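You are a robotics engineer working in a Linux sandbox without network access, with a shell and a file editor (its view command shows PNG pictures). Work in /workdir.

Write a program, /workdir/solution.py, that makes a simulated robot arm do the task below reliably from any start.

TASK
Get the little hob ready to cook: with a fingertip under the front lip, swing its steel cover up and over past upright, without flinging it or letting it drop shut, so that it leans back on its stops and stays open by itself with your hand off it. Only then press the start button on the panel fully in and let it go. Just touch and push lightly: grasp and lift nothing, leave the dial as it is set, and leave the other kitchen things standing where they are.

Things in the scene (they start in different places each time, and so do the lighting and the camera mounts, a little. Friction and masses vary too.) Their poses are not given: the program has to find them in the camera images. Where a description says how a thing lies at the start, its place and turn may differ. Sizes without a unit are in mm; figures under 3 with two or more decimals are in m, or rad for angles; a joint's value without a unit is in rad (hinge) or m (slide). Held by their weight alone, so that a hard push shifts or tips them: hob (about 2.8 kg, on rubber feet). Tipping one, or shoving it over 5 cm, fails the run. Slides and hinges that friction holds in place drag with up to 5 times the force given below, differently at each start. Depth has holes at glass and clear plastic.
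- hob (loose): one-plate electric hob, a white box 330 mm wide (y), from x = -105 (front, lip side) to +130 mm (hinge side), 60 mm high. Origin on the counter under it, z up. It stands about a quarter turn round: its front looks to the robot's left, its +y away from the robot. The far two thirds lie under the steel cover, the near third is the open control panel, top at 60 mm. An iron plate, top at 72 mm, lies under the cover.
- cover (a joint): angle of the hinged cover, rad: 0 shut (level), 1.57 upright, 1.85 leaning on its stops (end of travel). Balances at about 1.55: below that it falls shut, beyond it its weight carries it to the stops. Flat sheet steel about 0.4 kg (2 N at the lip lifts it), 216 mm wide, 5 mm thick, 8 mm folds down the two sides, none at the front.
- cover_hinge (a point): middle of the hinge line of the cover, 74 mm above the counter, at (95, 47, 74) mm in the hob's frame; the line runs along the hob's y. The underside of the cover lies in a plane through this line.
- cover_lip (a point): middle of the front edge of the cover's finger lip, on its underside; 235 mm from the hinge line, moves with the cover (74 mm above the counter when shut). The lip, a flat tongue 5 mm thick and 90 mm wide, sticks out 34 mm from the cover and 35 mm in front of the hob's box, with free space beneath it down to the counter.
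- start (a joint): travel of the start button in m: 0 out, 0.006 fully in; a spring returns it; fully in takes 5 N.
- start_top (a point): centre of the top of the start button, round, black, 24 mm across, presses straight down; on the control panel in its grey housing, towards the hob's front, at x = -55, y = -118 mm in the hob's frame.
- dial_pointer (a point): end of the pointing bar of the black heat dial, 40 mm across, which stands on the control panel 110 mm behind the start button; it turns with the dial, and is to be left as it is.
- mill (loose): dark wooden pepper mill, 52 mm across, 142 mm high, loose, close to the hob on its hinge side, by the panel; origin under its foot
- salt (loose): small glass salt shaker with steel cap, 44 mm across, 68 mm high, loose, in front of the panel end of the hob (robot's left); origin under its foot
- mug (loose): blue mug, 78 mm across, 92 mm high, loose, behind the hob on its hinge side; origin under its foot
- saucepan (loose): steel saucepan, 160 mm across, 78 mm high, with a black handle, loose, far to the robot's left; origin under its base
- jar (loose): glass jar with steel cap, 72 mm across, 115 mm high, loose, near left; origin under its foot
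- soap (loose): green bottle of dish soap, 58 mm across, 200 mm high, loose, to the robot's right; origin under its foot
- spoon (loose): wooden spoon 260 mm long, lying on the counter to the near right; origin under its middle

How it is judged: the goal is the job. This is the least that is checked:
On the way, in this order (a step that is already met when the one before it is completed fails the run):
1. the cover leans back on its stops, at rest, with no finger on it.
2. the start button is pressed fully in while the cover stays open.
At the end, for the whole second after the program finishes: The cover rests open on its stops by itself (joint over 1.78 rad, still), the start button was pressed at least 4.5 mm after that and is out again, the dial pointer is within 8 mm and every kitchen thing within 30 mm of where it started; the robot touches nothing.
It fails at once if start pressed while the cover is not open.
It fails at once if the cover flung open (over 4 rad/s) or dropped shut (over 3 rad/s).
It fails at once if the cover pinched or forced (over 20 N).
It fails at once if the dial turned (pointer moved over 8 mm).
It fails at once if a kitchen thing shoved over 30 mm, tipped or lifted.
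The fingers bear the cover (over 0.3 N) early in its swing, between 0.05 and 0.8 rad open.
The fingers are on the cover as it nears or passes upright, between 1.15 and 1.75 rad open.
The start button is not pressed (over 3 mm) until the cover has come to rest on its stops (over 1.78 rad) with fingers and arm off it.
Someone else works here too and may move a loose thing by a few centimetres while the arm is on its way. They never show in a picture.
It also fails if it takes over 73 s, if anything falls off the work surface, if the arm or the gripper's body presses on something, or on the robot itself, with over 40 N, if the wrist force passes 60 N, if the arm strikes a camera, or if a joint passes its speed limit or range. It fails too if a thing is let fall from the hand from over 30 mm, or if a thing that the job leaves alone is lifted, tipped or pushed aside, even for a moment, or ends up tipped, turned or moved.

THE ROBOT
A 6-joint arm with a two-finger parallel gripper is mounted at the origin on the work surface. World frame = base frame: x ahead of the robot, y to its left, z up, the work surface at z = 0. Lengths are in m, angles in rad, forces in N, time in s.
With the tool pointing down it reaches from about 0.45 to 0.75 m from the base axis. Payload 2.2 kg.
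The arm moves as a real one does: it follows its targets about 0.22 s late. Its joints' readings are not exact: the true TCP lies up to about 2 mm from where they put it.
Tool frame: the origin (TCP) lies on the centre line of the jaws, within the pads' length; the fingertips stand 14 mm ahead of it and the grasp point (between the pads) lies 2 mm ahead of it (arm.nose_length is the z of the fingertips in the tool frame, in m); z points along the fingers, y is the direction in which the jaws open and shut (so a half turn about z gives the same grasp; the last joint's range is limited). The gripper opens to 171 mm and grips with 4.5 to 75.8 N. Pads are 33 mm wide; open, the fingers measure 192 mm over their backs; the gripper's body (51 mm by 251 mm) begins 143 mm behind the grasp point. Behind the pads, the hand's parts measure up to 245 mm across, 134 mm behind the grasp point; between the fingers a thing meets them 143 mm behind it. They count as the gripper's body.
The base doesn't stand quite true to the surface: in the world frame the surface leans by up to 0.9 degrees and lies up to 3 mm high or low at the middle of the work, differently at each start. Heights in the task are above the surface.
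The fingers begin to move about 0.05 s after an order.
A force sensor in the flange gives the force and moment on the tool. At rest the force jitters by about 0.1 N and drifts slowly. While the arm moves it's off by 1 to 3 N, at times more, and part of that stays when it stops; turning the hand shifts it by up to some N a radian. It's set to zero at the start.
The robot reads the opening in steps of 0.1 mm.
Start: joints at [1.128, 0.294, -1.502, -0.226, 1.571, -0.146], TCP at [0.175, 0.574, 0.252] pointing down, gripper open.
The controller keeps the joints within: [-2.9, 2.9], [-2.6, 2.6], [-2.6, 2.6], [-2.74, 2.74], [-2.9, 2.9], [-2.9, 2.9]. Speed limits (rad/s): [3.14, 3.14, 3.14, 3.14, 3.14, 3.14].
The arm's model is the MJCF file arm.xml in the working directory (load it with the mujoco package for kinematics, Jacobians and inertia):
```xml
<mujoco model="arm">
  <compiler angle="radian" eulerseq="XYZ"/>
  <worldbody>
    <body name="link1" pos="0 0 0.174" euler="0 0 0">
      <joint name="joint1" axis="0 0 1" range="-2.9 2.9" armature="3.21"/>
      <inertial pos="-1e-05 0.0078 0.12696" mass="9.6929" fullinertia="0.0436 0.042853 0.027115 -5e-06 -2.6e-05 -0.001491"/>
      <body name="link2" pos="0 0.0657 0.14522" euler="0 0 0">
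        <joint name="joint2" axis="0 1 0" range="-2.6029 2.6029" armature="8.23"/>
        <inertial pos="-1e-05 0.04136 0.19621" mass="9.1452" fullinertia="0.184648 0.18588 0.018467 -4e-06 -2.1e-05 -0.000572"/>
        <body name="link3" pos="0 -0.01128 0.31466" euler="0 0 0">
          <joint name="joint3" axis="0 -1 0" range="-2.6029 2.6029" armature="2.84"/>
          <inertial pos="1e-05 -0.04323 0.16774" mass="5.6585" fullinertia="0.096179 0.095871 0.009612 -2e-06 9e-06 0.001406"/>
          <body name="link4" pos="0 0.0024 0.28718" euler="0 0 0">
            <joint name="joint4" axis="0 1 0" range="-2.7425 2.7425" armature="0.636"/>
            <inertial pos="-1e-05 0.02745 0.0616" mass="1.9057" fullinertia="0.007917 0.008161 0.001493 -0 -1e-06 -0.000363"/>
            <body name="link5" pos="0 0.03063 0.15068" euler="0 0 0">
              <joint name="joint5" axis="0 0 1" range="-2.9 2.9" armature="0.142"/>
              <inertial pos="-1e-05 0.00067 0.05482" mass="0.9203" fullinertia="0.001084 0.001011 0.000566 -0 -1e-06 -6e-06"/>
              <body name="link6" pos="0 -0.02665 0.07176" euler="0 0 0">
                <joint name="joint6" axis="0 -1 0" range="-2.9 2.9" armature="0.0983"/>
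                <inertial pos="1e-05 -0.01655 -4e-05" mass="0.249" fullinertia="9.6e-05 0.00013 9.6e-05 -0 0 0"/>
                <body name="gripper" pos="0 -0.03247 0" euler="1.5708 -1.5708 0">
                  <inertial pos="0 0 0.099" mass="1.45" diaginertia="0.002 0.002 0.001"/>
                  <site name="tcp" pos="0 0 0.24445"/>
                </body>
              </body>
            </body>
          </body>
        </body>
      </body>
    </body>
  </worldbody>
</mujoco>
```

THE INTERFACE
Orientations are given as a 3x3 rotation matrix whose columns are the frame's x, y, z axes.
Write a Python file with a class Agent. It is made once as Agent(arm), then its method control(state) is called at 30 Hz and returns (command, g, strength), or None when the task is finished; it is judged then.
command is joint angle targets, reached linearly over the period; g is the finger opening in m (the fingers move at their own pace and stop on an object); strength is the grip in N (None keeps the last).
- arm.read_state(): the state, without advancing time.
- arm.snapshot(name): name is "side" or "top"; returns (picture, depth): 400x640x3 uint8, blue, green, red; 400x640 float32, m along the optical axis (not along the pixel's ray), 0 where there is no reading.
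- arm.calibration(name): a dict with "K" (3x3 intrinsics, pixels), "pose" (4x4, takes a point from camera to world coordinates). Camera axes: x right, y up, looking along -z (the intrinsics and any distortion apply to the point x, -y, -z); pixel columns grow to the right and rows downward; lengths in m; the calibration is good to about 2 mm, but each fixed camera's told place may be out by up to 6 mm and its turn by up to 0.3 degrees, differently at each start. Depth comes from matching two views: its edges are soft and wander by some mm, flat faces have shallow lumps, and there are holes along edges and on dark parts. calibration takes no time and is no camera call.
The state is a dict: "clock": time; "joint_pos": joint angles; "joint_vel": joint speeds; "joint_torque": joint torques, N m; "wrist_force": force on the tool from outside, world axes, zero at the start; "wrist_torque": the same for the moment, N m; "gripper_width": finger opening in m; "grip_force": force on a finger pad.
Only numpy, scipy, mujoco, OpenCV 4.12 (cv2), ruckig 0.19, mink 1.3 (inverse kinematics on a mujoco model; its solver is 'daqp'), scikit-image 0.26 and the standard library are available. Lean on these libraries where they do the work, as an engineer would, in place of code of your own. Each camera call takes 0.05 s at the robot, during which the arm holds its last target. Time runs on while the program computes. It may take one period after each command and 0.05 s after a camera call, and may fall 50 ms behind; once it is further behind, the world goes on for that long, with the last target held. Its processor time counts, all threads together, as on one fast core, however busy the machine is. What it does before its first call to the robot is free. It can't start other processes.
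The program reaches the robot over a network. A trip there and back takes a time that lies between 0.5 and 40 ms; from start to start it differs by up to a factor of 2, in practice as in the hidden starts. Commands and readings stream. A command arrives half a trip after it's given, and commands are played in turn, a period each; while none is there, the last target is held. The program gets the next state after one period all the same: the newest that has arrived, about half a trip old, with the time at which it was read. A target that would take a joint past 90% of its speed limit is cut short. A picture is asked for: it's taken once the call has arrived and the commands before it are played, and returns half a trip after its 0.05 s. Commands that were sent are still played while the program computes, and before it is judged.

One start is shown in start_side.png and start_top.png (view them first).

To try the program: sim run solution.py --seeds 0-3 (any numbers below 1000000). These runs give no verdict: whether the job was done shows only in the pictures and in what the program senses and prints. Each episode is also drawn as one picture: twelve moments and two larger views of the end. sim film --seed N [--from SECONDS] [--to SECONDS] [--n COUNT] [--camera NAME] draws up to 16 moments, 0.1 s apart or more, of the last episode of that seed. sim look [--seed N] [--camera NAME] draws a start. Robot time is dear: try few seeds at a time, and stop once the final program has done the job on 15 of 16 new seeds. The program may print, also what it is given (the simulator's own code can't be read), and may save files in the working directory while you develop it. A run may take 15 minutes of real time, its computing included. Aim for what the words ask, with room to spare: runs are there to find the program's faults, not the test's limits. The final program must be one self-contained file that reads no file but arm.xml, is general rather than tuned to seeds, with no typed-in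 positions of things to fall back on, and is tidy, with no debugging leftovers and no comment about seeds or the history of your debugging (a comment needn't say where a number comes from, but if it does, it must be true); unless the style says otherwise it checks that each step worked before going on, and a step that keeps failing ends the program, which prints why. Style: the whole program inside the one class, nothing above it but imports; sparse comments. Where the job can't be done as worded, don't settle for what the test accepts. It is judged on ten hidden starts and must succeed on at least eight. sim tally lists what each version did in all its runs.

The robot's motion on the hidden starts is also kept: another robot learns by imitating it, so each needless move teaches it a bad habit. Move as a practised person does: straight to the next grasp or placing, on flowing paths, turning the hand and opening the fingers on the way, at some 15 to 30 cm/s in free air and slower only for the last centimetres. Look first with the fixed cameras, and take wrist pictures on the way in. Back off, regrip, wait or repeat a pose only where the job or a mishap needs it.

View /workdir/start_side.png

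View /workdir/start_top.png

```bash
cd /workdir; ls -la; cat arm.xml; sim --help; sim run --help; sim look --help; nproc
```

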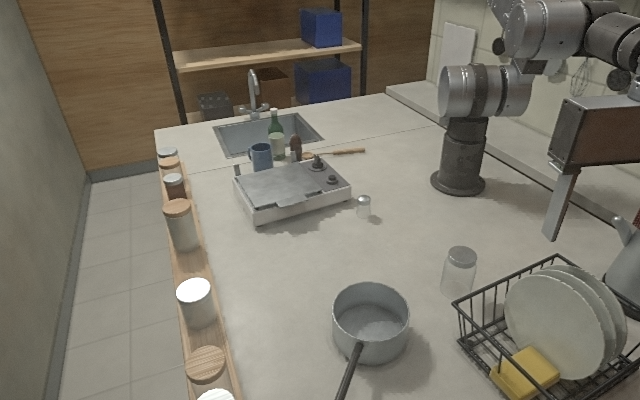

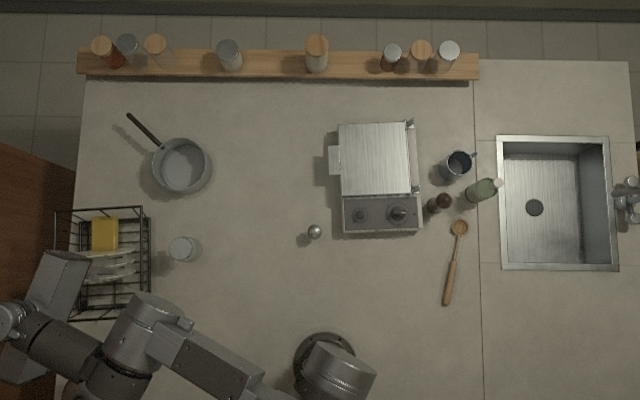

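```text
total 660
drwxr-xr-x  3 agent agent   4096 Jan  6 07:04 .
drwxr-xr-x 23 root  root    4096 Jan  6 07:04 ..
-rw-r--r--  1 agent agent   2104 Jan  1  1970 arm.xml
drwxr-xr-x  2 agent agent   4096 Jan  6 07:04 pics
-rw-r--r--  1 agent agent 339494 Jan  1  1970 start_side.png
-rw-r--r--  1 agent agent 318185 Jan  1  1970 start_top.png
<mujoco model="arm">
  <compiler angle="radian" eulerseq="XYZ"/>
  <worldbody>
    <body name="link1" pos="0 0 0.174" euler="0 0 0">
      <joint name="joint1" axis="0 0 1" range="-2.9 2.9" armature="3.21"/>
      <inertial pos="-1e-05 0.0078 0.12696" mass="9.6929" fullinertia="0.0436 0.042853 0.027115 -5e-06 -2.6e-05 -0.001491"/>
      <body name="link2" pos="0 0.0657 0.14522" euler="0 0 0">
        <joint name="joint2" axis="0 1 0" range="-2.6029 2.6029" armature="8.23"/>
        <inertial pos="-1e-05 0.04136 0.19621" mass="9.1452" fullinertia="0.184648 0.18588 0.018467 -4e-06 -2.1e-05 -0.000572"/>
        <body name="link3" pos="0 -0.01128 0.31466" euler="0 0 0">
          <joint name="joint3" axis="0 -1 0" range="-2.6029 2.6029" armature="2.84"/>
          <inertial pos="1e-05 -0.04323 0.16774" mass="5.6585" fullinertia="0.096179 0.095871 0.009612 -2e-06 9e-06 0.001406"/>
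          <body name="link4" pos="0 0.0024 0.28718" euler="0 0 0">
            <joint name="joint4" axis="0 1 0" range="-2.7425 2.7425" armature="0.636"/>
            <inertial pos="-1e-05 0.02745 0.0616" mass="1.9057" fullinertia="0.007917 0.008161 0.001493 -0 -1e-06 -0.000363"/>
            <body name="link5" pos="0 0.03063 0.15068" euler="0 0 0">
              <joint name="joint5" axis="0 0 1" range="-2.9 2.9" armature="0.142"/>
              <inertial pos="-1e-05 0.00067 0.05482" mass="0.9203" fullinertia="0.001084 0.001011 0.000566 -0 -1e-06 -6e-06"/>
              <body name="link6" pos="0 -0.02665 0.07176" euler="0 0 0">
                <joint name="joint6" axis="0 -1 0" range="-2.9 2.9" armature="0.0983"/>
                <inertial pos="1e-05 -0.01655 -4e-05" mass="0.249" fullinertia="9.6e-05 0.00013 9.6e-05 -0 0 0"/>
                <body name="gripper" pos="0 -0.03247 0" euler="1.5708 -1.5708 0">
                  <inertial pos="0 0 0.099" mass="1.45" diaginertia="0.002 0.002 0.001"/>
                  <site name="tcp" pos="0 0 0.24445"/>
                </body>
              </body>
            </body>
          </body>
        </body>
      </body>
    </body>
  </worldbody>
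</mujoco>usage: sim [-h] {run,look,film,tally} ...

positional arguments:
  {run,look,film,tally}

options:
  -h, --help            show this help message and exit
usage: sim run [-h] [--seeds SEEDS] [--film] program

positional arguments:
  program

options:
  -h, --help     show this help message and exit
  --seeds SEEDS
  --film
usage: sim look [-h] [--seed SEED] [--camera CAMERA]

options:
  -h, --help       show this help message and exit
  --seed SEED
  --camera CAMERA
4
```

```bash
cd /workdir; mkdir -p data; cat > grab.py <<'E'
import numpy as np, time, pickle, os
class Agent:
    def __init__(s, arm):
        d={}
        for n in ("top","side"):
            d[n]=[arm.snapshot(n) for _ in range(2)]
            d[n+"_cal"]=arm.calibration(n)
        d["state"]=arm.read_state()
        print(d["top_cal"],d["side_cal"],d["state"],[a for a in dir(arm) if a[0]!='_'],arm.nose_length)
        pickle.dump(d,open("data/g%d.pkl"%len(os.listdir("data")),"wb"))
    def control(s,st): return None
E
sim run grab.py --seeds 0-0; ls data pics; sim look --seed 1; sim tally
```

```text
seed 0: ran (1.52 s)
  peaks (forces smoothed over 0.04 s; joint_speed as a share of its limit): {'wrist_N': 0.09, 'joint_speed': 0.0}
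  printed:
    {'K': array([[462.23672635,   0.        , 317.31677747],
           [  0.        , 462.23672635, 195.86559154],
           [  0.        ,   0.        ,   1.        ]]), 'pose': array([[-0.00732309,  0.98947336, -0.14452974,  0.29326897],
           [-0.99994858, -0.00825998, -0.00588338,  0.00348268],
           [-0.00701526,  0.14447923,  0.98948297,  1.40468163],
           [ 0.        ,  0.        ,  0.        ,  1.        ]])} {'K': array([[397.92510627,   0.        , 325.76211822],
           [  0.        , 397.92510627, 200.61767617],
           [  0.        ,   0.        ,   1.        ]]), 'pose': array([[-0.92586634, -0.18415295,  0.3299382 ,  0.86585341],
           [ 0.37722553, -0.50072073,  0.77908899,  0.90196726],
           [ 0.02173536,  0.84579338,  0.53306766,  0.6873233 ],
           [ 0.        ,  0.        ,  0.        ,  1.        ]])} {'clock': 0.2167, 'joint_pos': array([ 1.12770101,  0.30220372, -1.50230928, -0.2203537 ,  1.57092852,
           -0.14625591]), 'joint_vel': array([-0.0006672 , -0.00123578, -0.00051084, -0.00143176,  0.00053582,
           -0.00078382]), 'joint_torque': array([-3.02958555e-02, -4.39138789e+01,  3.02849674e+01, -6.25771000e+00,
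           -3.59479966e-02,  1.56927349e-03]), 'wrist_force': array([-0.1168411 , -0.01178386,  0.10986121]), 'wrist_torque': array([-0.01091077, -0.00625281,  0.00124652]), 'grip_force': 0.0, 'gripper_width': 0.171392} ['IKError', 'calibration', 'nose_length', 'read_state', 'snapshot'] 0.014
1 run
data:
g0.pkl

pics:
picture: /workdir/pics/look_1.png
version 1, grab.py: 1 runs, on seeds 0; peak wrist force 0 N, highest fall 0 mm, largest shift of a thing to be left alone 0 mm
The program as it stands hasn't run.
```

```bash
cd /workdir; sed -i '/print(d/d' grab.py; sim run grab.py --seeds 1-7 | tail -5; cat > v.py <<'E'
import pickle,numpy as np,cv2
rows=[];rs=[]
for i in range(8):
    d=pickle.load(open(f"data/g{i}.pkl","rb"))
    im,z=d["top"][0]
    rows.append(cv2.resize(im[70:290,260:520],None,fx=1.8,fy=1.8,interpolation=cv2.INTER_CUBIC))
    print(d["top_cal"]["pose"][:3,3],d["side_cal"]["pose"][:3,3],d["state"]["joint_pos"])
cv2.imwrite("a.png",np.vstack([np.hstack(rows[:4]),np.hstack(rows[4:])]))
E
python3 v.py
```

View /workdir/a.png

View /workdir/pics/look_1.png

```text
seed 6: ran (1.52 s)
  peaks (forces smoothed over 0.04 s; joint_speed as a share of its limit): {'wrist_N': 0.1, 'joint_speed': 0.0}
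seed 7: ran (1.52 s)
  peaks (forces smoothed over 0.04 s; joint_speed as a share of its limit): {'wrist_N': 0.13, 'joint_speed': 0.0}
7 run
[0.29326897 0.00348268 1.40468163] [0.86585341 0.90196726 0.6873233 ] [ 1.12770101  0.30220372 -1.50230928 -0.2203537   1.57092852 -0.14625591]
[0.29309604 0.02695432 1.42542759] [0.87380272 0.92257144 0.68608831] [ 1.12783571  0.29430419 -1.51245472 -0.22040595  1.57098973 -0.14630665]
[0.28305929 0.0278773  1.42745726] [0.85962729 0.91846083 0.72333247] [ 1.12770865  0.30222982 -1.50232496 -0.22046162  1.57090165 -0.14626898]
[0.28905097 0.01646197 1.43126712] [0.88710061 0.89673028 0.70346392] [ 1.12776287  0.30210857 -1.50234374 -0.22036588  1.57096492 -0.14628456]
[0.27861363 0.01977884 1.42415957] [0.8350779  0.92858889 0.68503165] [ 1.12749877  0.30223946 -1.502325   -0.22043721  1.57077216 -0.1463104 ]
[0.28574409 0.01940259 1.41344634] [0.84846709 0.90964124 0.70777067] [ 1.12772846  0.30226092 -1.50234334 -0.22039867  1.57089208 -0.1463131 ]
[ 2.62308097e-01 -7.82203780e-04  1.40688180e+00] [0.84228359 0.89482327 0.71246352] [ 1.12760557  0.29433278 -1.51240929 -0.22042621  1.57085275 -0.14629732]
[0.32768458 0.00792686 1.42067103] [0.87322237 0.90643365 0.6911956 ] [ 1.12779605  0.30212729 -1.50230919 -0.22039895  1.57097091 -0.14628643]
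```

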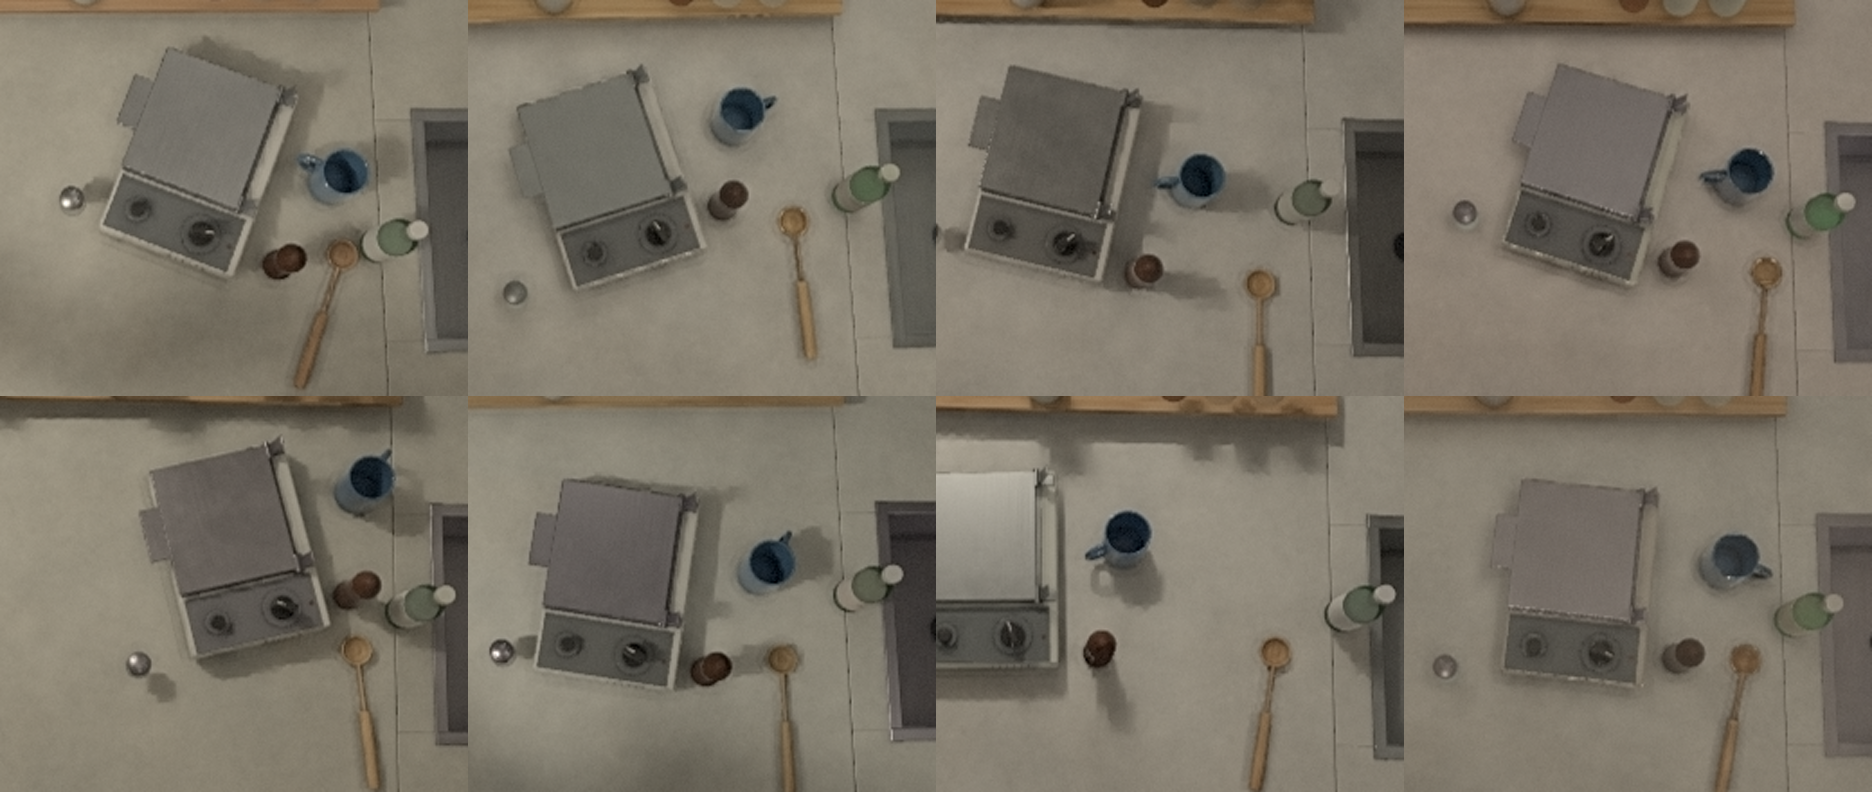

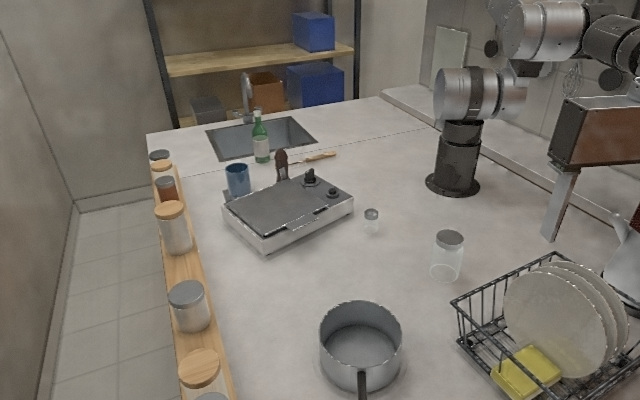

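```bash
cd /workdir; cat > v.py <<'E'
import pickle,numpy as np,cv2
def cloud(z,c):
    K,T=c["K"],c["pose"];v,u=np.indices(z.shape)
    p=np.stack([(u-K[0,2])/K[0,0]*z,-(v-K[1,2])/K[1,1]*z,-z],-1)
    return p@T[:3,:3].T+T[:3,3]
rows=[]
for i in (0,2,6):
    d=pickle.load(open(f"data/g{i}.pkl","rb"))
    r=[]
    for n,sl in (("top",np.s_[90:260,220:470]),("side",np.s_[110:280,180:430])):
        im,z=d[n][0];P=cloud(z,d[n+"_cal"])
        h=cv2.applyColorMap(np.clip((P[...,2]+.01)/.11*255,0,255).astype(np.uint8),cv2.COLORMAP_TURBO);h[z==0]=0
        r.append(cv2.resize(h[sl],None,fx=2.5,fy=2.5,interpolation=0))
        z2=d[n][1][1];m=(z>0)&(z2>0);print(n,np.median(abs(z-z2)[m]))
    r.append(cv2.resize(im[sl],None,fx=2.5,fy=2.5,interpolation=2))
    rows.append(np.hstack(r))
cv2.imwrite("a.png",np.vstack(rows))
E
python3 v.py
```

View /workdir/a.png

```text
top 0.0032747984
side 0.0033398867
top 0.0033996105
side 0.0033254623
top 0.0033509135
side 0.0030528307
```

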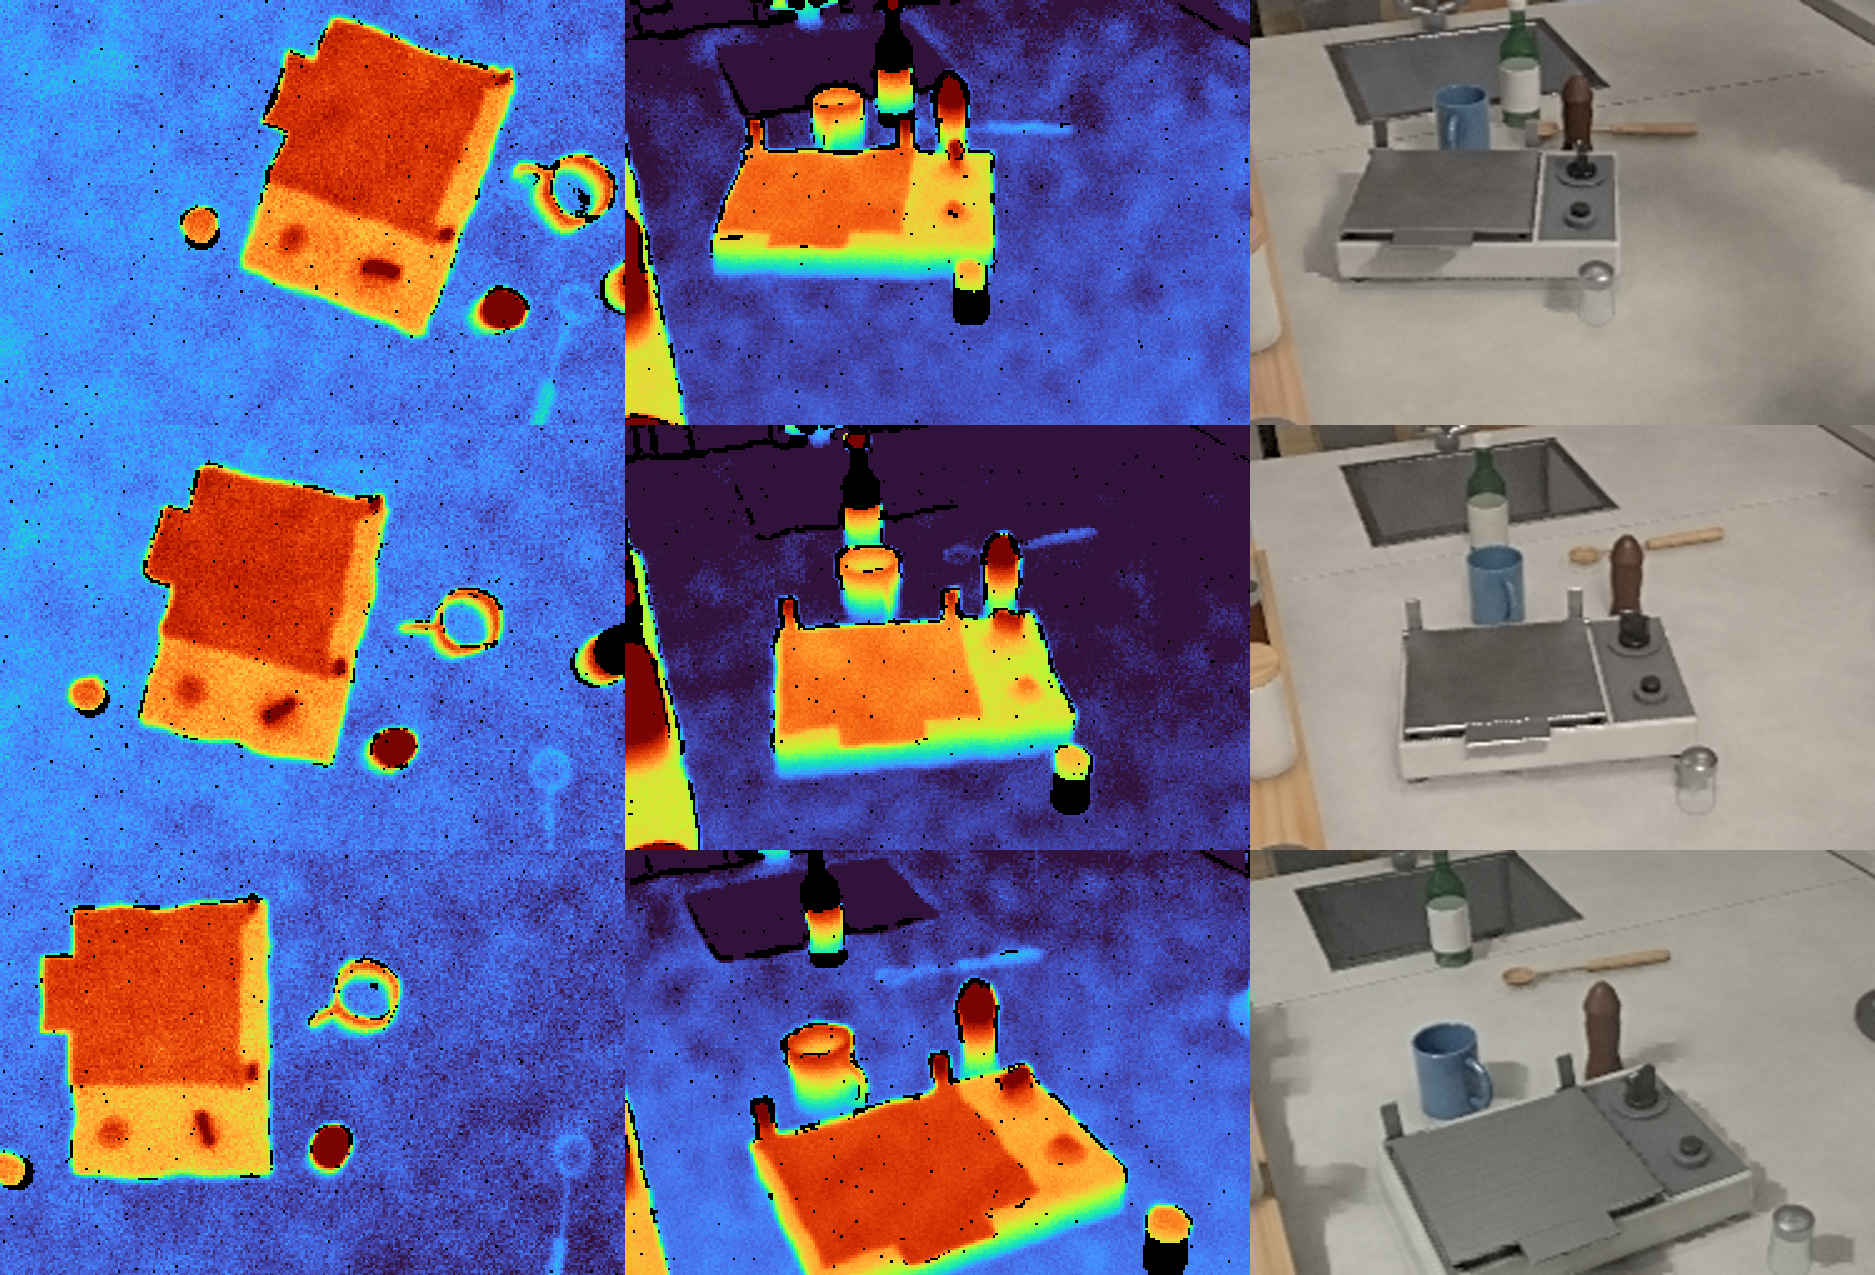

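```bash
cd /workdir; cat > p.py <<'E'
import pickle,numpy as np,cv2,time
from scipy.optimize import least_squares
np.set_printoptions(precision=4,suppress=True,linewidth=150)
def cloud(z,c):
    K,T=c["K"],c["pose"];v,u=np.indices(z.shape)
    p=np.stack([(u-K[0,2])/K[0,0]*z,-(v-K[1,2])/K[1,1]*z,-z],-1)
    return (p@T[:3,:3].T+T[:3,3])[z>0]
def plane(P):
    Q=P[(abs(P[:,0]-.55)<.28)&(abs(P[:,1])<.35)&(abs(P[:,2])<.03)]
    A=np.c_[Q[:,0]-.55,Q[:,1],np.ones(len(Q))];m=np.ones(len(Q),bool)
    for t in (.012,.007,.006,.006):
        c=np.linalg.lstsq(A[m],Q[m,2],rcond=None)[0];m=abs(A@c-Q[:,2])<t
    return c
B=np.array([[-.105,.13,-.165,.165,0,.06],[-.106,.095,-.061,.155,.066,.079],[-.14,-.1,.002,.092,.074,.079]])
C=(B[:,::2]+B[:,1::2])/2;H=(B[:,1::2]-B[:,::2])/2
def loc(p,P):
    c,s=np.cos(p[2]),np.sin(p[2]);d=P[:,:2]-p[:2]
    return np.c_[c*d[:,0]+s*d[:,1],-s*d[:,0]+c*d[:,1],P[:,2]]
def sdf(p,P):
    q=abs(loc(p,P)[:,None]-C)-H
    return (np.linalg.norm(np.maximum(q,0),axis=2)+np.minimum(q.max(2),0)).min(1)
tiles=[]
for i in range(8):
    d=pickle.load(open(f"data/g{i}.pkl","rb"));out={}
    row=[]
    for n in ("top","side"):
      for k in (0,1):
        im,z=d[n][k];cal=d[n+"_cal"];P=cloud(z,cal);c=plane(P);P[:,2]-=c[0]*(P[:,0]-.55)+c[1]*P[:,1]+c[2]
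        if n=="top" and k==0:
            m=(P[:,2]>.05)&(P[:,2]<.09)&(abs(P[:,0]-.55)<.28)&(abs(P[:,1])<.35)
            Q=P[m];ctr=np.median(Q[:,:2],0)
            best=min(((np.minimum(abs(sdf(np.r_[ctr+[dx,dy],a],Q[::20])),.015).mean(),*(ctr+[dx,dy]),a) for a in np.arange(-2.1,-1,.1) for dx in (-.02,0,.02) for dy in (0,.02,.04)))
            p=np.array(best[1:])
        for _ in range(2):
            Q=P[(P[:,2]>.015)&(P[:,2]<.09)];Q=Q[sdf(p,Q)<.02]
            p=least_squares(sdf,p,args=(Q,),loss="cauchy",f_scale=.003,x_scale=[1,1,6]).x
        print(i,n,c,p,len(Q));out[n]=p
      # ortho views
      T=cal["pose"];K=cal["K"]
      gx,gy=np.meshgrid(np.arange(-.17,.16,.001),np.arange(.19,-.19,-.001))
      cs,sn=np.cos(p[2]),np.sin(p[2]);X=p[0]+cs*gx-sn*gy;Y=p[1]+sn*gx+cs*gy
      W=np.stack([X,Y,.075+c[0]*(X-.55)+c[1]*Y+c[2]],-1);pc=(W-T[:3,3])@T[:3,:3]
      o=cv2.remap(im,(K[0,0]*pc[...,0]/-pc[...,2]+K[0,2]).astype('f'),(K[1,1]*pc[...,1]/pc[...,2]+K[1,2]).astype('f'),2)
      for b in B[1:]: cv2.rectangle(o,(int(b[0]*1e3+170),int(190-b[2]*1e3)),(int(b[1]*1e3+170),int(190-b[3]*1e3)),(0,255,0),1)
      cv2.circle(o,(115,308),12,(0,0,255),1);row.append(o)
      L=loc(p,P);r=np.hypot(L[:,0]+.055,L[:,1]+.118);print("   prof",[round(np.median(L[(r>=a)&(r<a+.004),2])*1e3,1) for a in np.arange(0,.032,.004)],np.median(L[(abs(L[:,0])<.07)&(abs(L[:,1]-.047)<.07),2]))
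    print("diff",(out["top"]-out["side"])*1e3);tiles.append(np.hstack(row))
cv2.imwrite("a.png",np.vstack([np.hstack(tiles[:3]),np.hstack(tiles[3:6]),np.hstack(tiles[5:8])]))
E
python3 p.py 2>&1 | sed 's/np.float64//g'
```

View /workdir/a.png

```text
0 top [-0.0004  0.0098  0.0084] [ 0.6075 -0.1388 -1.9483] 8984
0 top [-0.0013  0.0101  0.0084] [ 0.6079 -0.1394 -1.9452] 8993
   prof [(79.8), (79.8), (75.7), (73.1), (67.4), (64.7), (62.1), (61.5)] 0.07867967002836339
0 side [-0.0048  0.0102 -0.0014] [ 0.6033 -0.1408 -1.9473] 5162
0 side [-0.0053  0.0092 -0.0012] [ 0.6026 -0.1404 -1.9463] 5130
   prof [(83.7), (81.2), (78.3), (72.6), (68.8), (62.9), (62.1), (60.6)] 0.07893713956827209
diff [5.2891 0.9286 1.0461]
1 top [-0.0142  0.0047 -0.0038] [ 0.5737 -0.0308 -1.2735] 8554
1 top [-0.0146  0.0039 -0.0038] [ 0.5736 -0.0299 -1.2869] 8553
   prof [(83.7), (81.4), (78.8), (72.3), (67.4), (63.2), (61.4), (60.2)] 0.07858077343330559
1 side [-0.0153 -0.0027 -0.0015] [ 0.5742 -0.0392 -1.2875] 6091
1 side [-0.0152 -0.0022 -0.0014] [ 0.5743 -0.0389 -1.2855] 6023
   prof [(82.8), (81.3), (78.2), (73.0), (68.8), (65.8), (62.8), (62.5)] 0.07894519702619578
diff [-0.7542  9.0307 -1.3518]
2 top [0.0056 0.0109 0.0083] [ 0.5933 -0.0008 -1.7892] 8754
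2 top [0.0053 0.0115 0.0084] [ 0.5933 -0.0005 -1.7831] 8708
   prof [(84.3), (83.4), (78.8), (73.9), (68.9), (64.2), (62.6), (62.4)] 0.07823692369203081
2 side [ 0.0081  0.013  -0.007 ] [ 0.5929  0.0015 -1.7853] 6344
2 side [ 0.0074  0.0122 -0.0068] [ 0.593   0.0021 -1.7869] 6375
   prof [(83.5), (81.1), (78.5), (75.2), (70.7), (64.6), (62.5), (62.0)] 0.07895251364481182
diff [ 0.3755 -2.6348  3.8503]
3 top [-0.0093 -0.0032  0.0004] [ 0.5923 -0.1073 -1.8706] 8651
3 top [-0.0091 -0.0034  0.0002] [ 0.5924 -0.1072 -1.8663] 8683
   prof [(79.4), (79.1), (77.8), (72.4), (69.5), (64.6), (61.7), (61.1)] 0.07831700276286707
3 side [-0.0119 -0.001  -0.0012] [ 0.597  -0.107  -1.8625] 5541
3 side [-0.0124  0.0001 -0.0014] [ 0.597  -0.1069 -1.8596] 5608
   prof [(80.4), (79.6), (76.3), (72.4), (68.7), (65.0), (62.5), (62.5)] 0.08054337315989288
diff [-4.5366 -0.2552 -6.7686]
4 top [0.0138 0.0007 0.0031] [ 0.6015 -0.1762 -1.3165] 8824
4 top [0.0146 0.0012 0.0032] [ 0.6007 -0.1757 -1.312 ] 8775
   prof [(81.0), (77.7), (76.6), (71.7), (68.9), (63.1), (61.3), (61.2)] 0.07963036898871018
4 side [ 0.0162 -0.0014  0.0012] [ 0.5981 -0.1702 -1.3251] 4978
4 side [ 0.0147 -0.0005  0.0012] [ 0.5981 -0.1702 -1.3221] 4971
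   prof [(79.2), (76.8), (71.5), (70.6), (67.1), (61.5), (61.9), (60.5)] 0.07953166141406005
diff [ 2.5626 -5.5103 10.0437]
5 top [-0.0017  0.0122 -0.0071] [ 0.5504 -0.0538 -1.7455] 8802
5 top [-0.0017  0.0128 -0.0072] [ 0.551  -0.0538 -1.7451] 8945
   prof [(77.8), (80.2), (76.3), (73.4), (70.7), (64.7), (62.3), (61.3)] 0.07897571404690557
5 side [-0.0007  0.0149 -0.0035] [ 0.5499 -0.0527 -1.7363] 5776
5 side [-0.0006  0.0144 -0.0034] [ 0.5508 -0.0531 -1.7354] 5731
   prof [(79.7), (78.7), (76.1), (70.6), (67.4), (61.1), (60.5), (60.2)] 0.07926447298282424
diff [ 0.1807 -0.6836 -9.6799]
6 top [0.0103 0.0113 0.0019] [ 0.5789  0.1395 -1.5411] 8948
6 top [0.0113 0.0112 0.0018] [ 0.5799  0.1391 -1.5333] 8980
   prof [(79.6), (81.0), (78.1), (72.3), (68.0), (64.9), (62.0), (62.8)] 0.07891536033771768
6 side [0.0065 0.0123 0.0032] [ 0.5805  0.1411 -1.5357] 8791
6 side [0.0065 0.0116 0.0033] [ 0.5801  0.1408 -1.5334] 8813
   prof [(81.7), (80.3), (78.7), (73.1), (69.6), (64.9), (62.2), (61.9)] 0.07893352134525139
diff [-0.2191 -1.6779  0.1007]
7 top [-0.0099 -0.0019  0.0028] [ 0.569  -0.1021 -1.6599] 8993
7 top [-0.0111 -0.0011  0.0028] [ 0.5692 -0.1017 -1.6605] 8962
   prof [(80.3), (78.4), (74.2), (68.6), (64.7), (61.7), (61.4), (60.3)] 0.0788815432255281
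7 side [-0.0072  0.002   0.0003] [ 0.5669 -0.0966 -1.6719] 5523
7 side [-0.0073  0.0017  0.0003] [ 0.567  -0.0961 -1.6655] 5551
   prof [(80.6), (78.6), (76.7), (73.0), (67.9), (65.2), (62.6), (62.8)] 0.07866061613481777
diff [ 2.2782 -5.5729  4.965 ]
```

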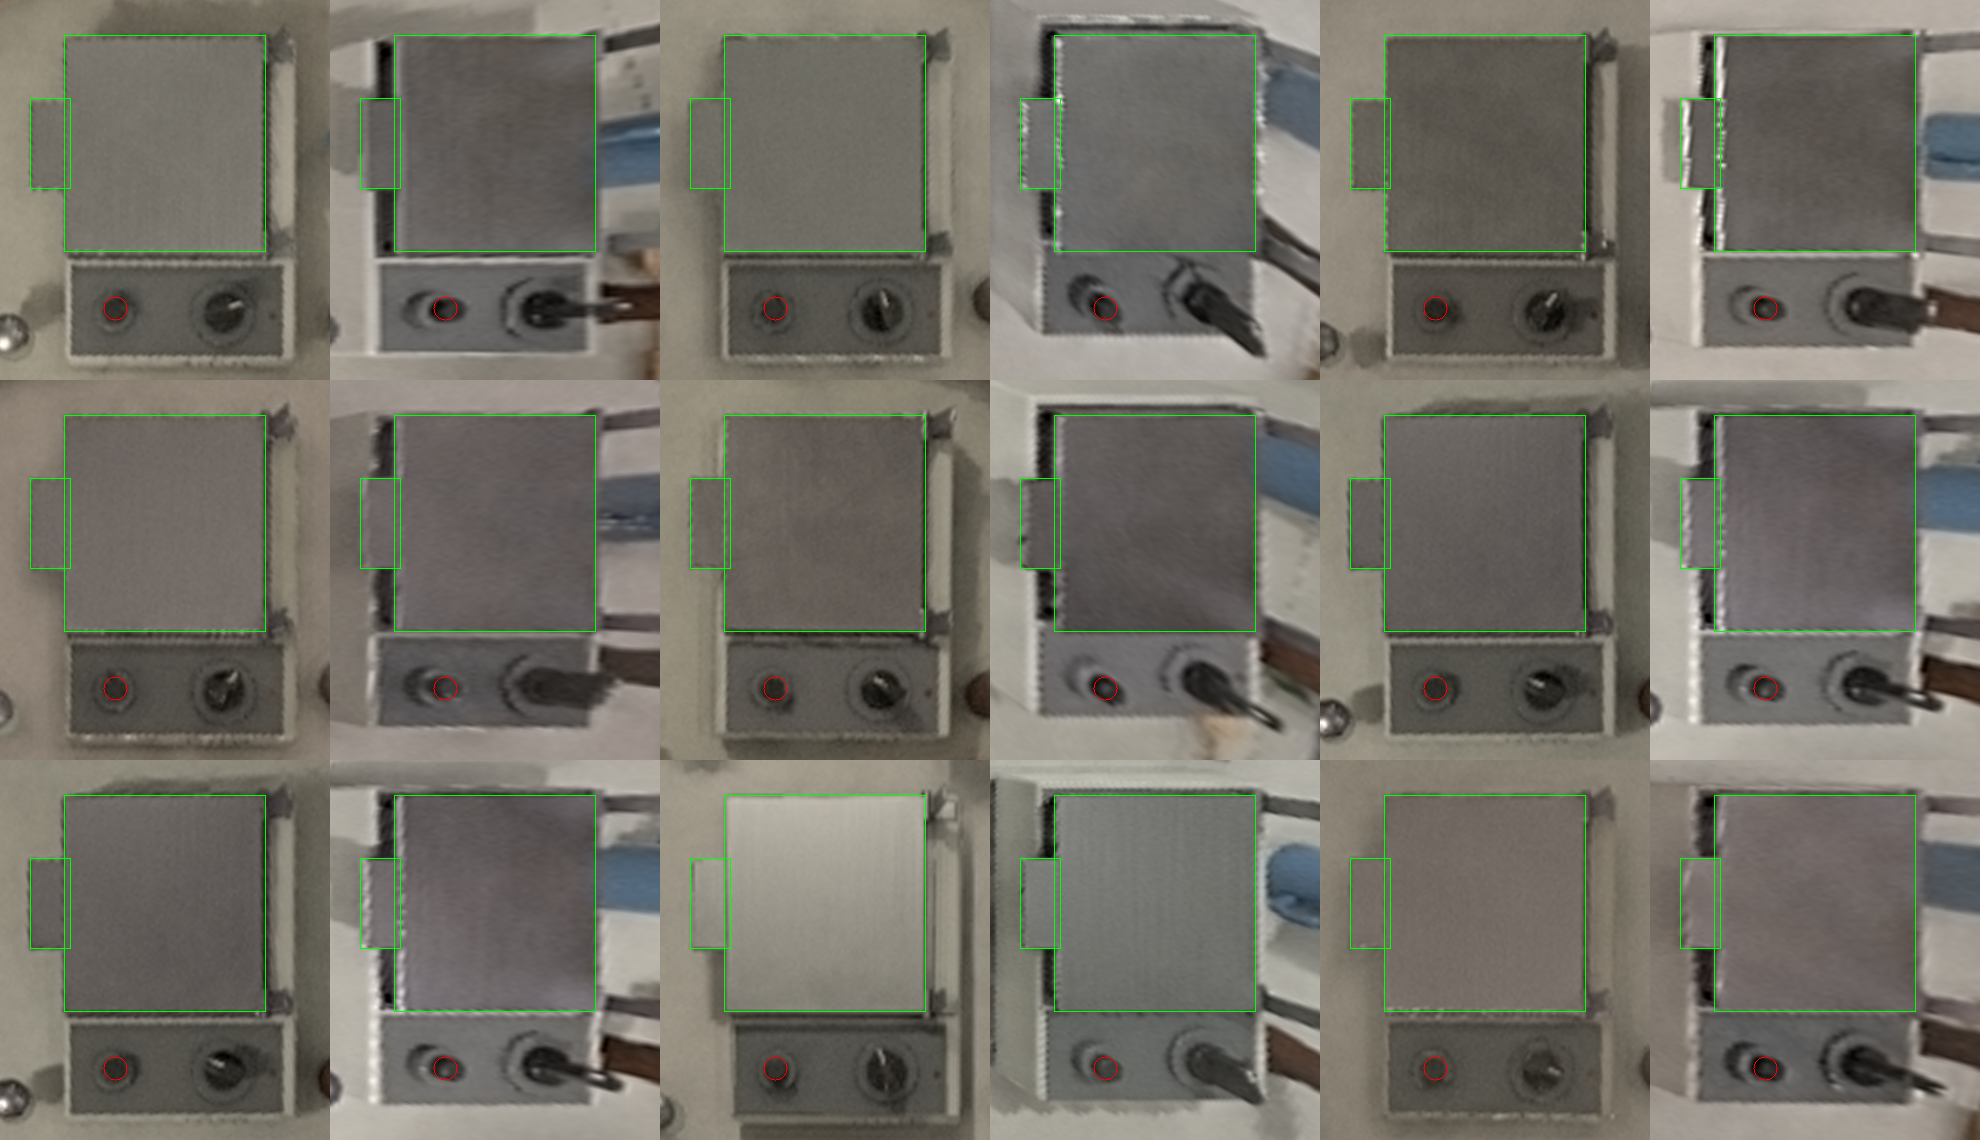

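```bash
cd /workdir; cat > k.py <<'E'
import mujoco,numpy as np
from scipy.spatial.transform import Rotation as Ro
np.set_printoptions(precision=2,suppress=True,linewidth=170)
m=mujoco.MjModel.from_xml_path("arm.xml");d=mujoco.MjData(m)
def fk(q):
    d.qpos[:]=q;mujoco.mj_kinematics(m,d);mujoco.mj_comPos(m,d);return d.site_xpos[0].copy(),d.site_xmat[0].reshape(3,3).copy()
def ik(q,p,R):
    q=q.copy();J=np.zeros((6,6))
    for _ in range(200):
        a,b=fk(q);e=np.r_[p-a,Ro.from_matrix(R@b.T).as_rotvec()]
        mujoco.mj_jacSite(m,d,J[:3],J[3:],0)
        if abs(e).max()<1e-5:break
        s=np.linalg.solve(J.T@J+1e-4*np.eye(6),J.T@e);q+=s*min(1,.1/abs(s).max())
    return q,abs(e).max(),np.linalg.svd(J)[1][-1]
q0=np.array([1.128, 0.294, -1.502, -0.226, 1.571, -0.146]);print(fk(q0));print(d.xpos)
for ph in (.6,.75):
  for hx,hy,a in ((.61,-.14,-1.95),(.55,-.18,-1.2),(.62,.15,-1.2),(.62,.15,-1.95),(.54,0,-1.95),(.58,0,-1.57)):
    Rh=Ro.from_euler('z',a).as_matrix();o=np.array([hx,hy,0]);print(ph,hx,hy,a)
    q=q0
    for nm,pt,f in (("pre",(-.19,.047,.05),ph),("in",(-.12,.047,.05),ph),("45",(-.05,.047,.225),ph),("end",(.125,.047,.28),ph),("btn",(-.055,-.118,.08),1.571)):
        z=Rh@[np.cos(f),0,-np.sin(f)];y=Rh[:,1]*(1 if fk(q0)[1][:,1]@Rh[:,1]>0 else 1);R=np.c_[np.cross(y,z),y,z]
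        q,e,s=ik(q,o+Rh@pt-.014*z,R);print("  ",nm,q,round(e,4),round(s,3),d.xpos[4],d.xpos[6])
E
python3 k.py
```

```bash
cd /workdir; python3 -c "
import cv2,pickle,numpy as np
exec(open('p.py').read().split('def plane')[0])
d=pickle.load(open('data/g6.pkl','rb'))
im=d['side'][0][0]
P=np.vstack([cloud(d[n][0][1],d[n+'_cal']) for n in ('top','side')])
H=np.zeros((240,360));i=((1.1-P[:,0])/.005).astype(int);j=((.9-P[:,1])/.005).astype(int);m=(i>=0)&(i<240)&(j>=0)&(j<360)
np.maximum.at(H,(i[m],j[m]),P[m,2])
h=cv2.resize(cv2.applyColorMap(np.clip(H/.3*255,0,255).astype('uint8'),cv2.COLORMAP_TURBO),None,fx=3.5,fy=3.5,interpolation=0)
cv2.imwrite('a.png',np.hstack([h,cv2.resize(im[70:280,510:640],None,fx=4,fy=4,interpolation=2)]))
for k in range(8):
  d=pickle.load(open(f'data/g{k}.pkl','rb'));P=cloud(d['top'][0][1],d['top_cal']);Q=P[(P[:,0]>.78)&(P[:,0]<1.1)&(abs(P[:,1])<.6)&(P[:,2]>.1)];print(Q[:,0].min(),Q[:,2].max())
"
```

View /workdir/a.png

```text
(array([0.18, 0.57, 0.25]), array([[ 0.29,  0.96,  0.  ],
       [ 0.96, -0.29,  0.  ],
       [ 0.  , -0.  , -1.  ]]))
[[ 0.    0.    0.  ]
 [ 0.    0.    0.17]
 [-0.06  0.03  0.32]
 [-0.01  0.11  0.62]
 [ 0.11  0.36  0.56]
 [ 0.14  0.51  0.56]
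 [ 0.18  0.57  0.53]
 [ 0.18  0.57  0.5 ]]
0.6 0.61 -0.14 -1.95
   pre [ 0.19  1.47 -0.06  0.68  0.8  -0.74] 0.0673 0.004 [0.58 0.17 0.36] [0.74 0.22 0.21]
   in [ 0.13  1.48 -0.06  0.64  0.76 -0.8 ] 0.0272 0.004 [0.59 0.13 0.36] [0.76 0.17 0.21]
   45 [ 0.05  1.23 -0.03  0.86  0.72 -0.89] 0.0141 0.008 [0.56 0.09 0.51] [0.75 0.11 0.38]
   end [-0.17  0.7  -1.    0.17  0.63 -1.21] 0.0 0.092 [ 0.49 -0.02  0.52] [ 0.7  -0.05  0.44]
   btn [-0.25  0.34 -2.09 -0.86  1.57 -1.45] 0.0 0.178 [ 0.3  -0.02  0.4 ] [ 0.52 -0.05  0.37]
0.6 0.55 -0.18 -1.2
   pre [ 0.37  0.9  -2.15 -1.49  0.6  -1.58] 0.0 0.108 [0.23 0.15 0.23] [0.44 0.24 0.21]
   in [ 0.22  1.07 -2.09 -1.81  0.62 -1.83] 0.0 0.12 [0.25 0.12 0.18] [0.46 0.17 0.21]
   45 [ 0.08  0.58 -2.16 -1.56  0.66 -2.05] 0.0 0.121 [0.28 0.08 0.32] [0.49 0.11 0.39]
   end [-0.23  0.72 -1.84 -1.67  0.82 -2.45] 0.0 0.172 [ 0.37 -0.03  0.32] [ 0.55 -0.06  0.44]
   btn [-0.58  0.17 -2.34 -0.94  1.57 -2.52] 0.0 0.155 [ 0.22 -0.07  0.4 ] [ 0.42 -0.17  0.37]
0.6 0.62 0.15 -1.2
   pre [ 0.75  1.24 -0.63  0.2   0.7  -0.95] 0.0 0.065 [0.38 0.43 0.34] [0.51 0.57 0.21]
   in [ 0.67  1.11 -0.98 -0.12  0.66 -1.08] 0.0 0.096 [0.38 0.37 0.32] [0.53 0.5  0.21]
   45 [ 0.57  0.78 -1.07  0.01  0.63 -1.23] 0.0 0.098 [0.39 0.32 0.47] [0.56 0.44 0.39]
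   end [ 0.32  0.67 -1.35 -0.52  0.6  -1.66] 0.0 0.12 [0.41 0.2  0.44] [0.62 0.27 0.44]
   btn [ 0.14  0.32 -2.12 -0.87  1.57 -1.8 ] 0.0 0.177 [0.27 0.1  0.4 ] [0.49 0.16 0.37]
0.6 0.62 0.15 -1.95
   pre [ 0.47  1.51  0.07  0.87  1.   -0.51] 0.1757 0.003 [0.51 0.32 0.38] [0.63 0.41 0.21]
   in [ 0.42  1.51  0.07  0.88  0.95 -0.53] 0.1349 0.003 [0.52 0.3  0.38] [0.65 0.37 0.21]
   45 [ 0.37  1.28  0.07  1.1   0.91 -0.58] 0.114 0.003 [0.51 0.26 0.51] [0.65 0.33 0.35]
   end [ 0.22  1.15  0.07  1.16  0.82 -0.7 ] 0.0329 0.003 [0.52 0.17 0.58] [0.67 0.22 0.43]
   btn [ 0.28  2.22  1.85  1.2   1.57 -0.91] 0.0 0.186 [0.33 0.15 0.4 ] [0.53 0.24 0.37]
0.6 0.54 0 -1.95
   pre [ 0.37  1.45 -0.06  0.82  0.92 -0.56] 0.0691 0.005 [0.54 0.27 0.38] [0.67 0.34 0.21]
   in [ 0.32  1.44 -0.06  0.81  0.89 -0.6 ] 0.0265 0.005 [0.55 0.24 0.38] [0.69 0.3  0.21]
   45 [ 0.25  1.18 -0.03  1.07  0.84 -0.66] 0.014 0.008 [0.53 0.19 0.54] [0.68 0.24 0.38]
   end [ 0.04  0.53 -1.1   0.47  0.71 -0.91] 0.0 0.101 [0.44 0.07 0.57] [0.63 0.09 0.44]
   btn [ 0.02  0.19 -2.32 -0.93  1.57 -1.18] 0.0 0.158 [0.23 0.06 0.4 ] [0.45 0.09 0.37]
0.6 0.58 0 -1.57
   pre [ 0.51  1.3  -0.43  0.46  0.77 -0.79] 0.0 0.045 [0.48 0.34 0.36] [0.63 0.43 0.21]
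   in [ 0.43  1.09 -0.92  0.11  0.72 -0.89] 0.0 0.091 [0.47 0.28 0.34] [0.63 0.36 0.21]
   45 [ 0.34  0.74 -1.01  0.27  0.68 -1.02] 0.0 0.094 [0.45 0.22 0.5 ] [0.63 0.29 0.39]
   end [ 0.08  0.5  -1.47 -0.29  0.6  -1.43] 0.0 0.117 [0.41 0.09 0.48] [0.63 0.12 0.44]
   btn [-0.07  0.2  -2.3  -0.93  1.57 -1.64] 0.0 0.161 [0.24 0.04 0.4 ] [0.46 0.05 0.37]
0.75 0.61 -0.14 -1.95
   pre [ 0.17  1.51  0.06  0.61  0.9  -0.85] 0.0381 0.005 [0.58 0.16 0.37] [0.76 0.2  0.25]
   in [ 0.1   1.56  0.14  0.62  0.87 -0.91] 0.0 0.016 [0.59 0.12 0.37] [0.78 0.15 0.25]
   45 [ 0.02  1.37  0.34  0.94  0.83 -1.01] 0.0 0.037 [0.55 0.07 0.53] [0.75 0.09 0.42]
   end [-0.21  1.64  1.06  1.17  0.77 -1.32] 0.0 0.113 [ 0.47 -0.04  0.54] [ 0.69 -0.08  0.48]
   btn [-0.25  2.28  2.09  1.38  1.57 -1.45] 0.0 0.198 [ 0.3  -0.02  0.4 ] [ 0.52 -0.05  0.37]
0.75 0.55 -0.18 -1.2
   pre [ 0.31  0.81 -2.19 -1.5   0.75 -1.67] 0.0 0.123 [0.24 0.13 0.25] [0.45 0.21 0.25]
   in [ 0.16  0.94 -2.15 -1.73  0.77 -1.87] 0.0 0.133 [0.26 0.1  0.22] [0.47 0.15 0.25]
   45 [ 0.03  0.42 -2.15 -1.34  0.81 -2.06] 0.0 0.136 [0.28 0.06 0.37] [0.5  0.08 0.42]
   end [-0.27  0.56 -1.83 -1.39  0.94 -2.4 ] 0.0 0.17 [ 0.37 -0.04  0.38] [ 0.56 -0.08  0.48]
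   btn [-0.58  0.17 -2.34 -0.94  1.57 -2.52] 0.0 0.155 [ 0.22 -0.07  0.4 ] [ 0.42 -0.17  0.37]
0.75 0.62 0.15 -1.2
   pre [ 0.72  1.11 -0.88 -0.07  0.81 -1.08] 0.0 0.091 [0.37 0.4  0.34] [0.52 0.54 0.25]
   in [ 0.63  1.03 -1.12 -0.31  0.78 -1.21] 0.0 0.112 [0.38 0.34 0.32] [0.54 0.48 0.25]
   45 [ 0.53  0.71 -1.13 -0.11  0.76 -1.34] 0.0 0.109 [0.39 0.29 0.48] [0.57 0.41 0.42]
   end [ 0.27  0.62 -1.31 -0.46  0.75 -1.71] 0.0 0.125 [0.42 0.18 0.47] [0.63 0.25 0.48]
   btn [ 0.14  0.32 -2.12 -0.87  1.57 -1.8 ] 0.0 0.177 [0.27 0.1  0.4 ] [0.49 0.16 0.37]
0.75 0.62 0.15 -1.95
   pre [ 0.46  1.49  0.07  0.75  1.06 -0.58] 0.1458 0.004 [0.51 0.32 0.39] [0.66 0.41 0.24]
   in [ 0.41  1.49  0.07  0.75  1.02 -0.62] 0.1042 0.004 [0.53 0.29 0.39] [0.67 0.37 0.24]
   45 [ 0.35  1.24  0.07  0.98  0.99 -0.67] 0.0874 0.004 [0.51 0.25 0.53] [0.67 0.32 0.39]
   end [ 0.2   1.04 -0.07  0.98  0.91 -0.81] 0.0101 0.003 [0.51 0.16 0.6 ] [0.69 0.21 0.47]
   btn [ 0.28  0.49 -1.85 -0.77  1.57 -0.91] 0.0 0.173 [0.33 0.15 0.4 ] [0.53 0.24 0.37]
0.75 0.54 0 -1.95
   pre [ 0.36  1.48  0.05  0.76  1.   -0.65] 0.0365 0.006 [0.54 0.26 0.39] [0.69 0.34 0.25]
   in [ 0.3   1.61  0.34  0.89  0.96 -0.7 ] 0.0 0.038 [0.55 0.23 0.39] [0.71 0.29 0.25]
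   45 [ 0.22  1.38  0.47  1.21  0.92 -0.78] 0.0 0.052 [0.51 0.17 0.56] [0.68 0.23 0.42]
   end [-0.01  1.61  1.25  1.58  0.82 -1.05] 0.0 0.129 [0.42 0.05 0.58] [0.62 0.06 0.48]
   btn [ 0.02  2.3   2.32  1.59  1.57 -1.18] 0.0 0.165 [0.23 0.06 0.4 ] [0.45 0.09 0.37]
0.75 0.58 0 -1.57
   pre [ 0.48  1.1  -0.81  0.11  0.86 -0.92] 0.0 0.085 [0.46 0.3  0.36] [0.63 0.4  0.25]
   in [ 0.39  0.97 -1.13 -0.15  0.83 -1.03] 0.0 0.112 [0.45 0.25 0.35] [0.63 0.33 0.25]
   45 [ 0.3   0.65 -1.15  0.08  0.8  -1.15] 0.0 0.109 [0.43 0.19 0.51] [0.63 0.26 0.42]
   end [ 0.03  0.45 -1.47 -0.32  0.75 -1.53] 0.0 0.128 [0.41 0.07 0.5 ] [0.63 0.09 0.48]
   btn [-0.07  0.2  -2.3  -0.93  1.57 -1.64] 0.0 0.161 [0.24 0.04 0.4 ] [0.46 0.05 0.37]
```

```text
0.866516752586169 0.19592531967995153
0.8607296385233394 0.17632955033513187
0.8684166749124083 0.19687768868703626
0.8563080442462374 0.1842124176628086
0.8628664451875172 0.19453674104571972
0.8651465354504917 0.1827252927378833
0.8617004121137679 0.19332020102529146
0.864238525454664 0.18981595496321702
```

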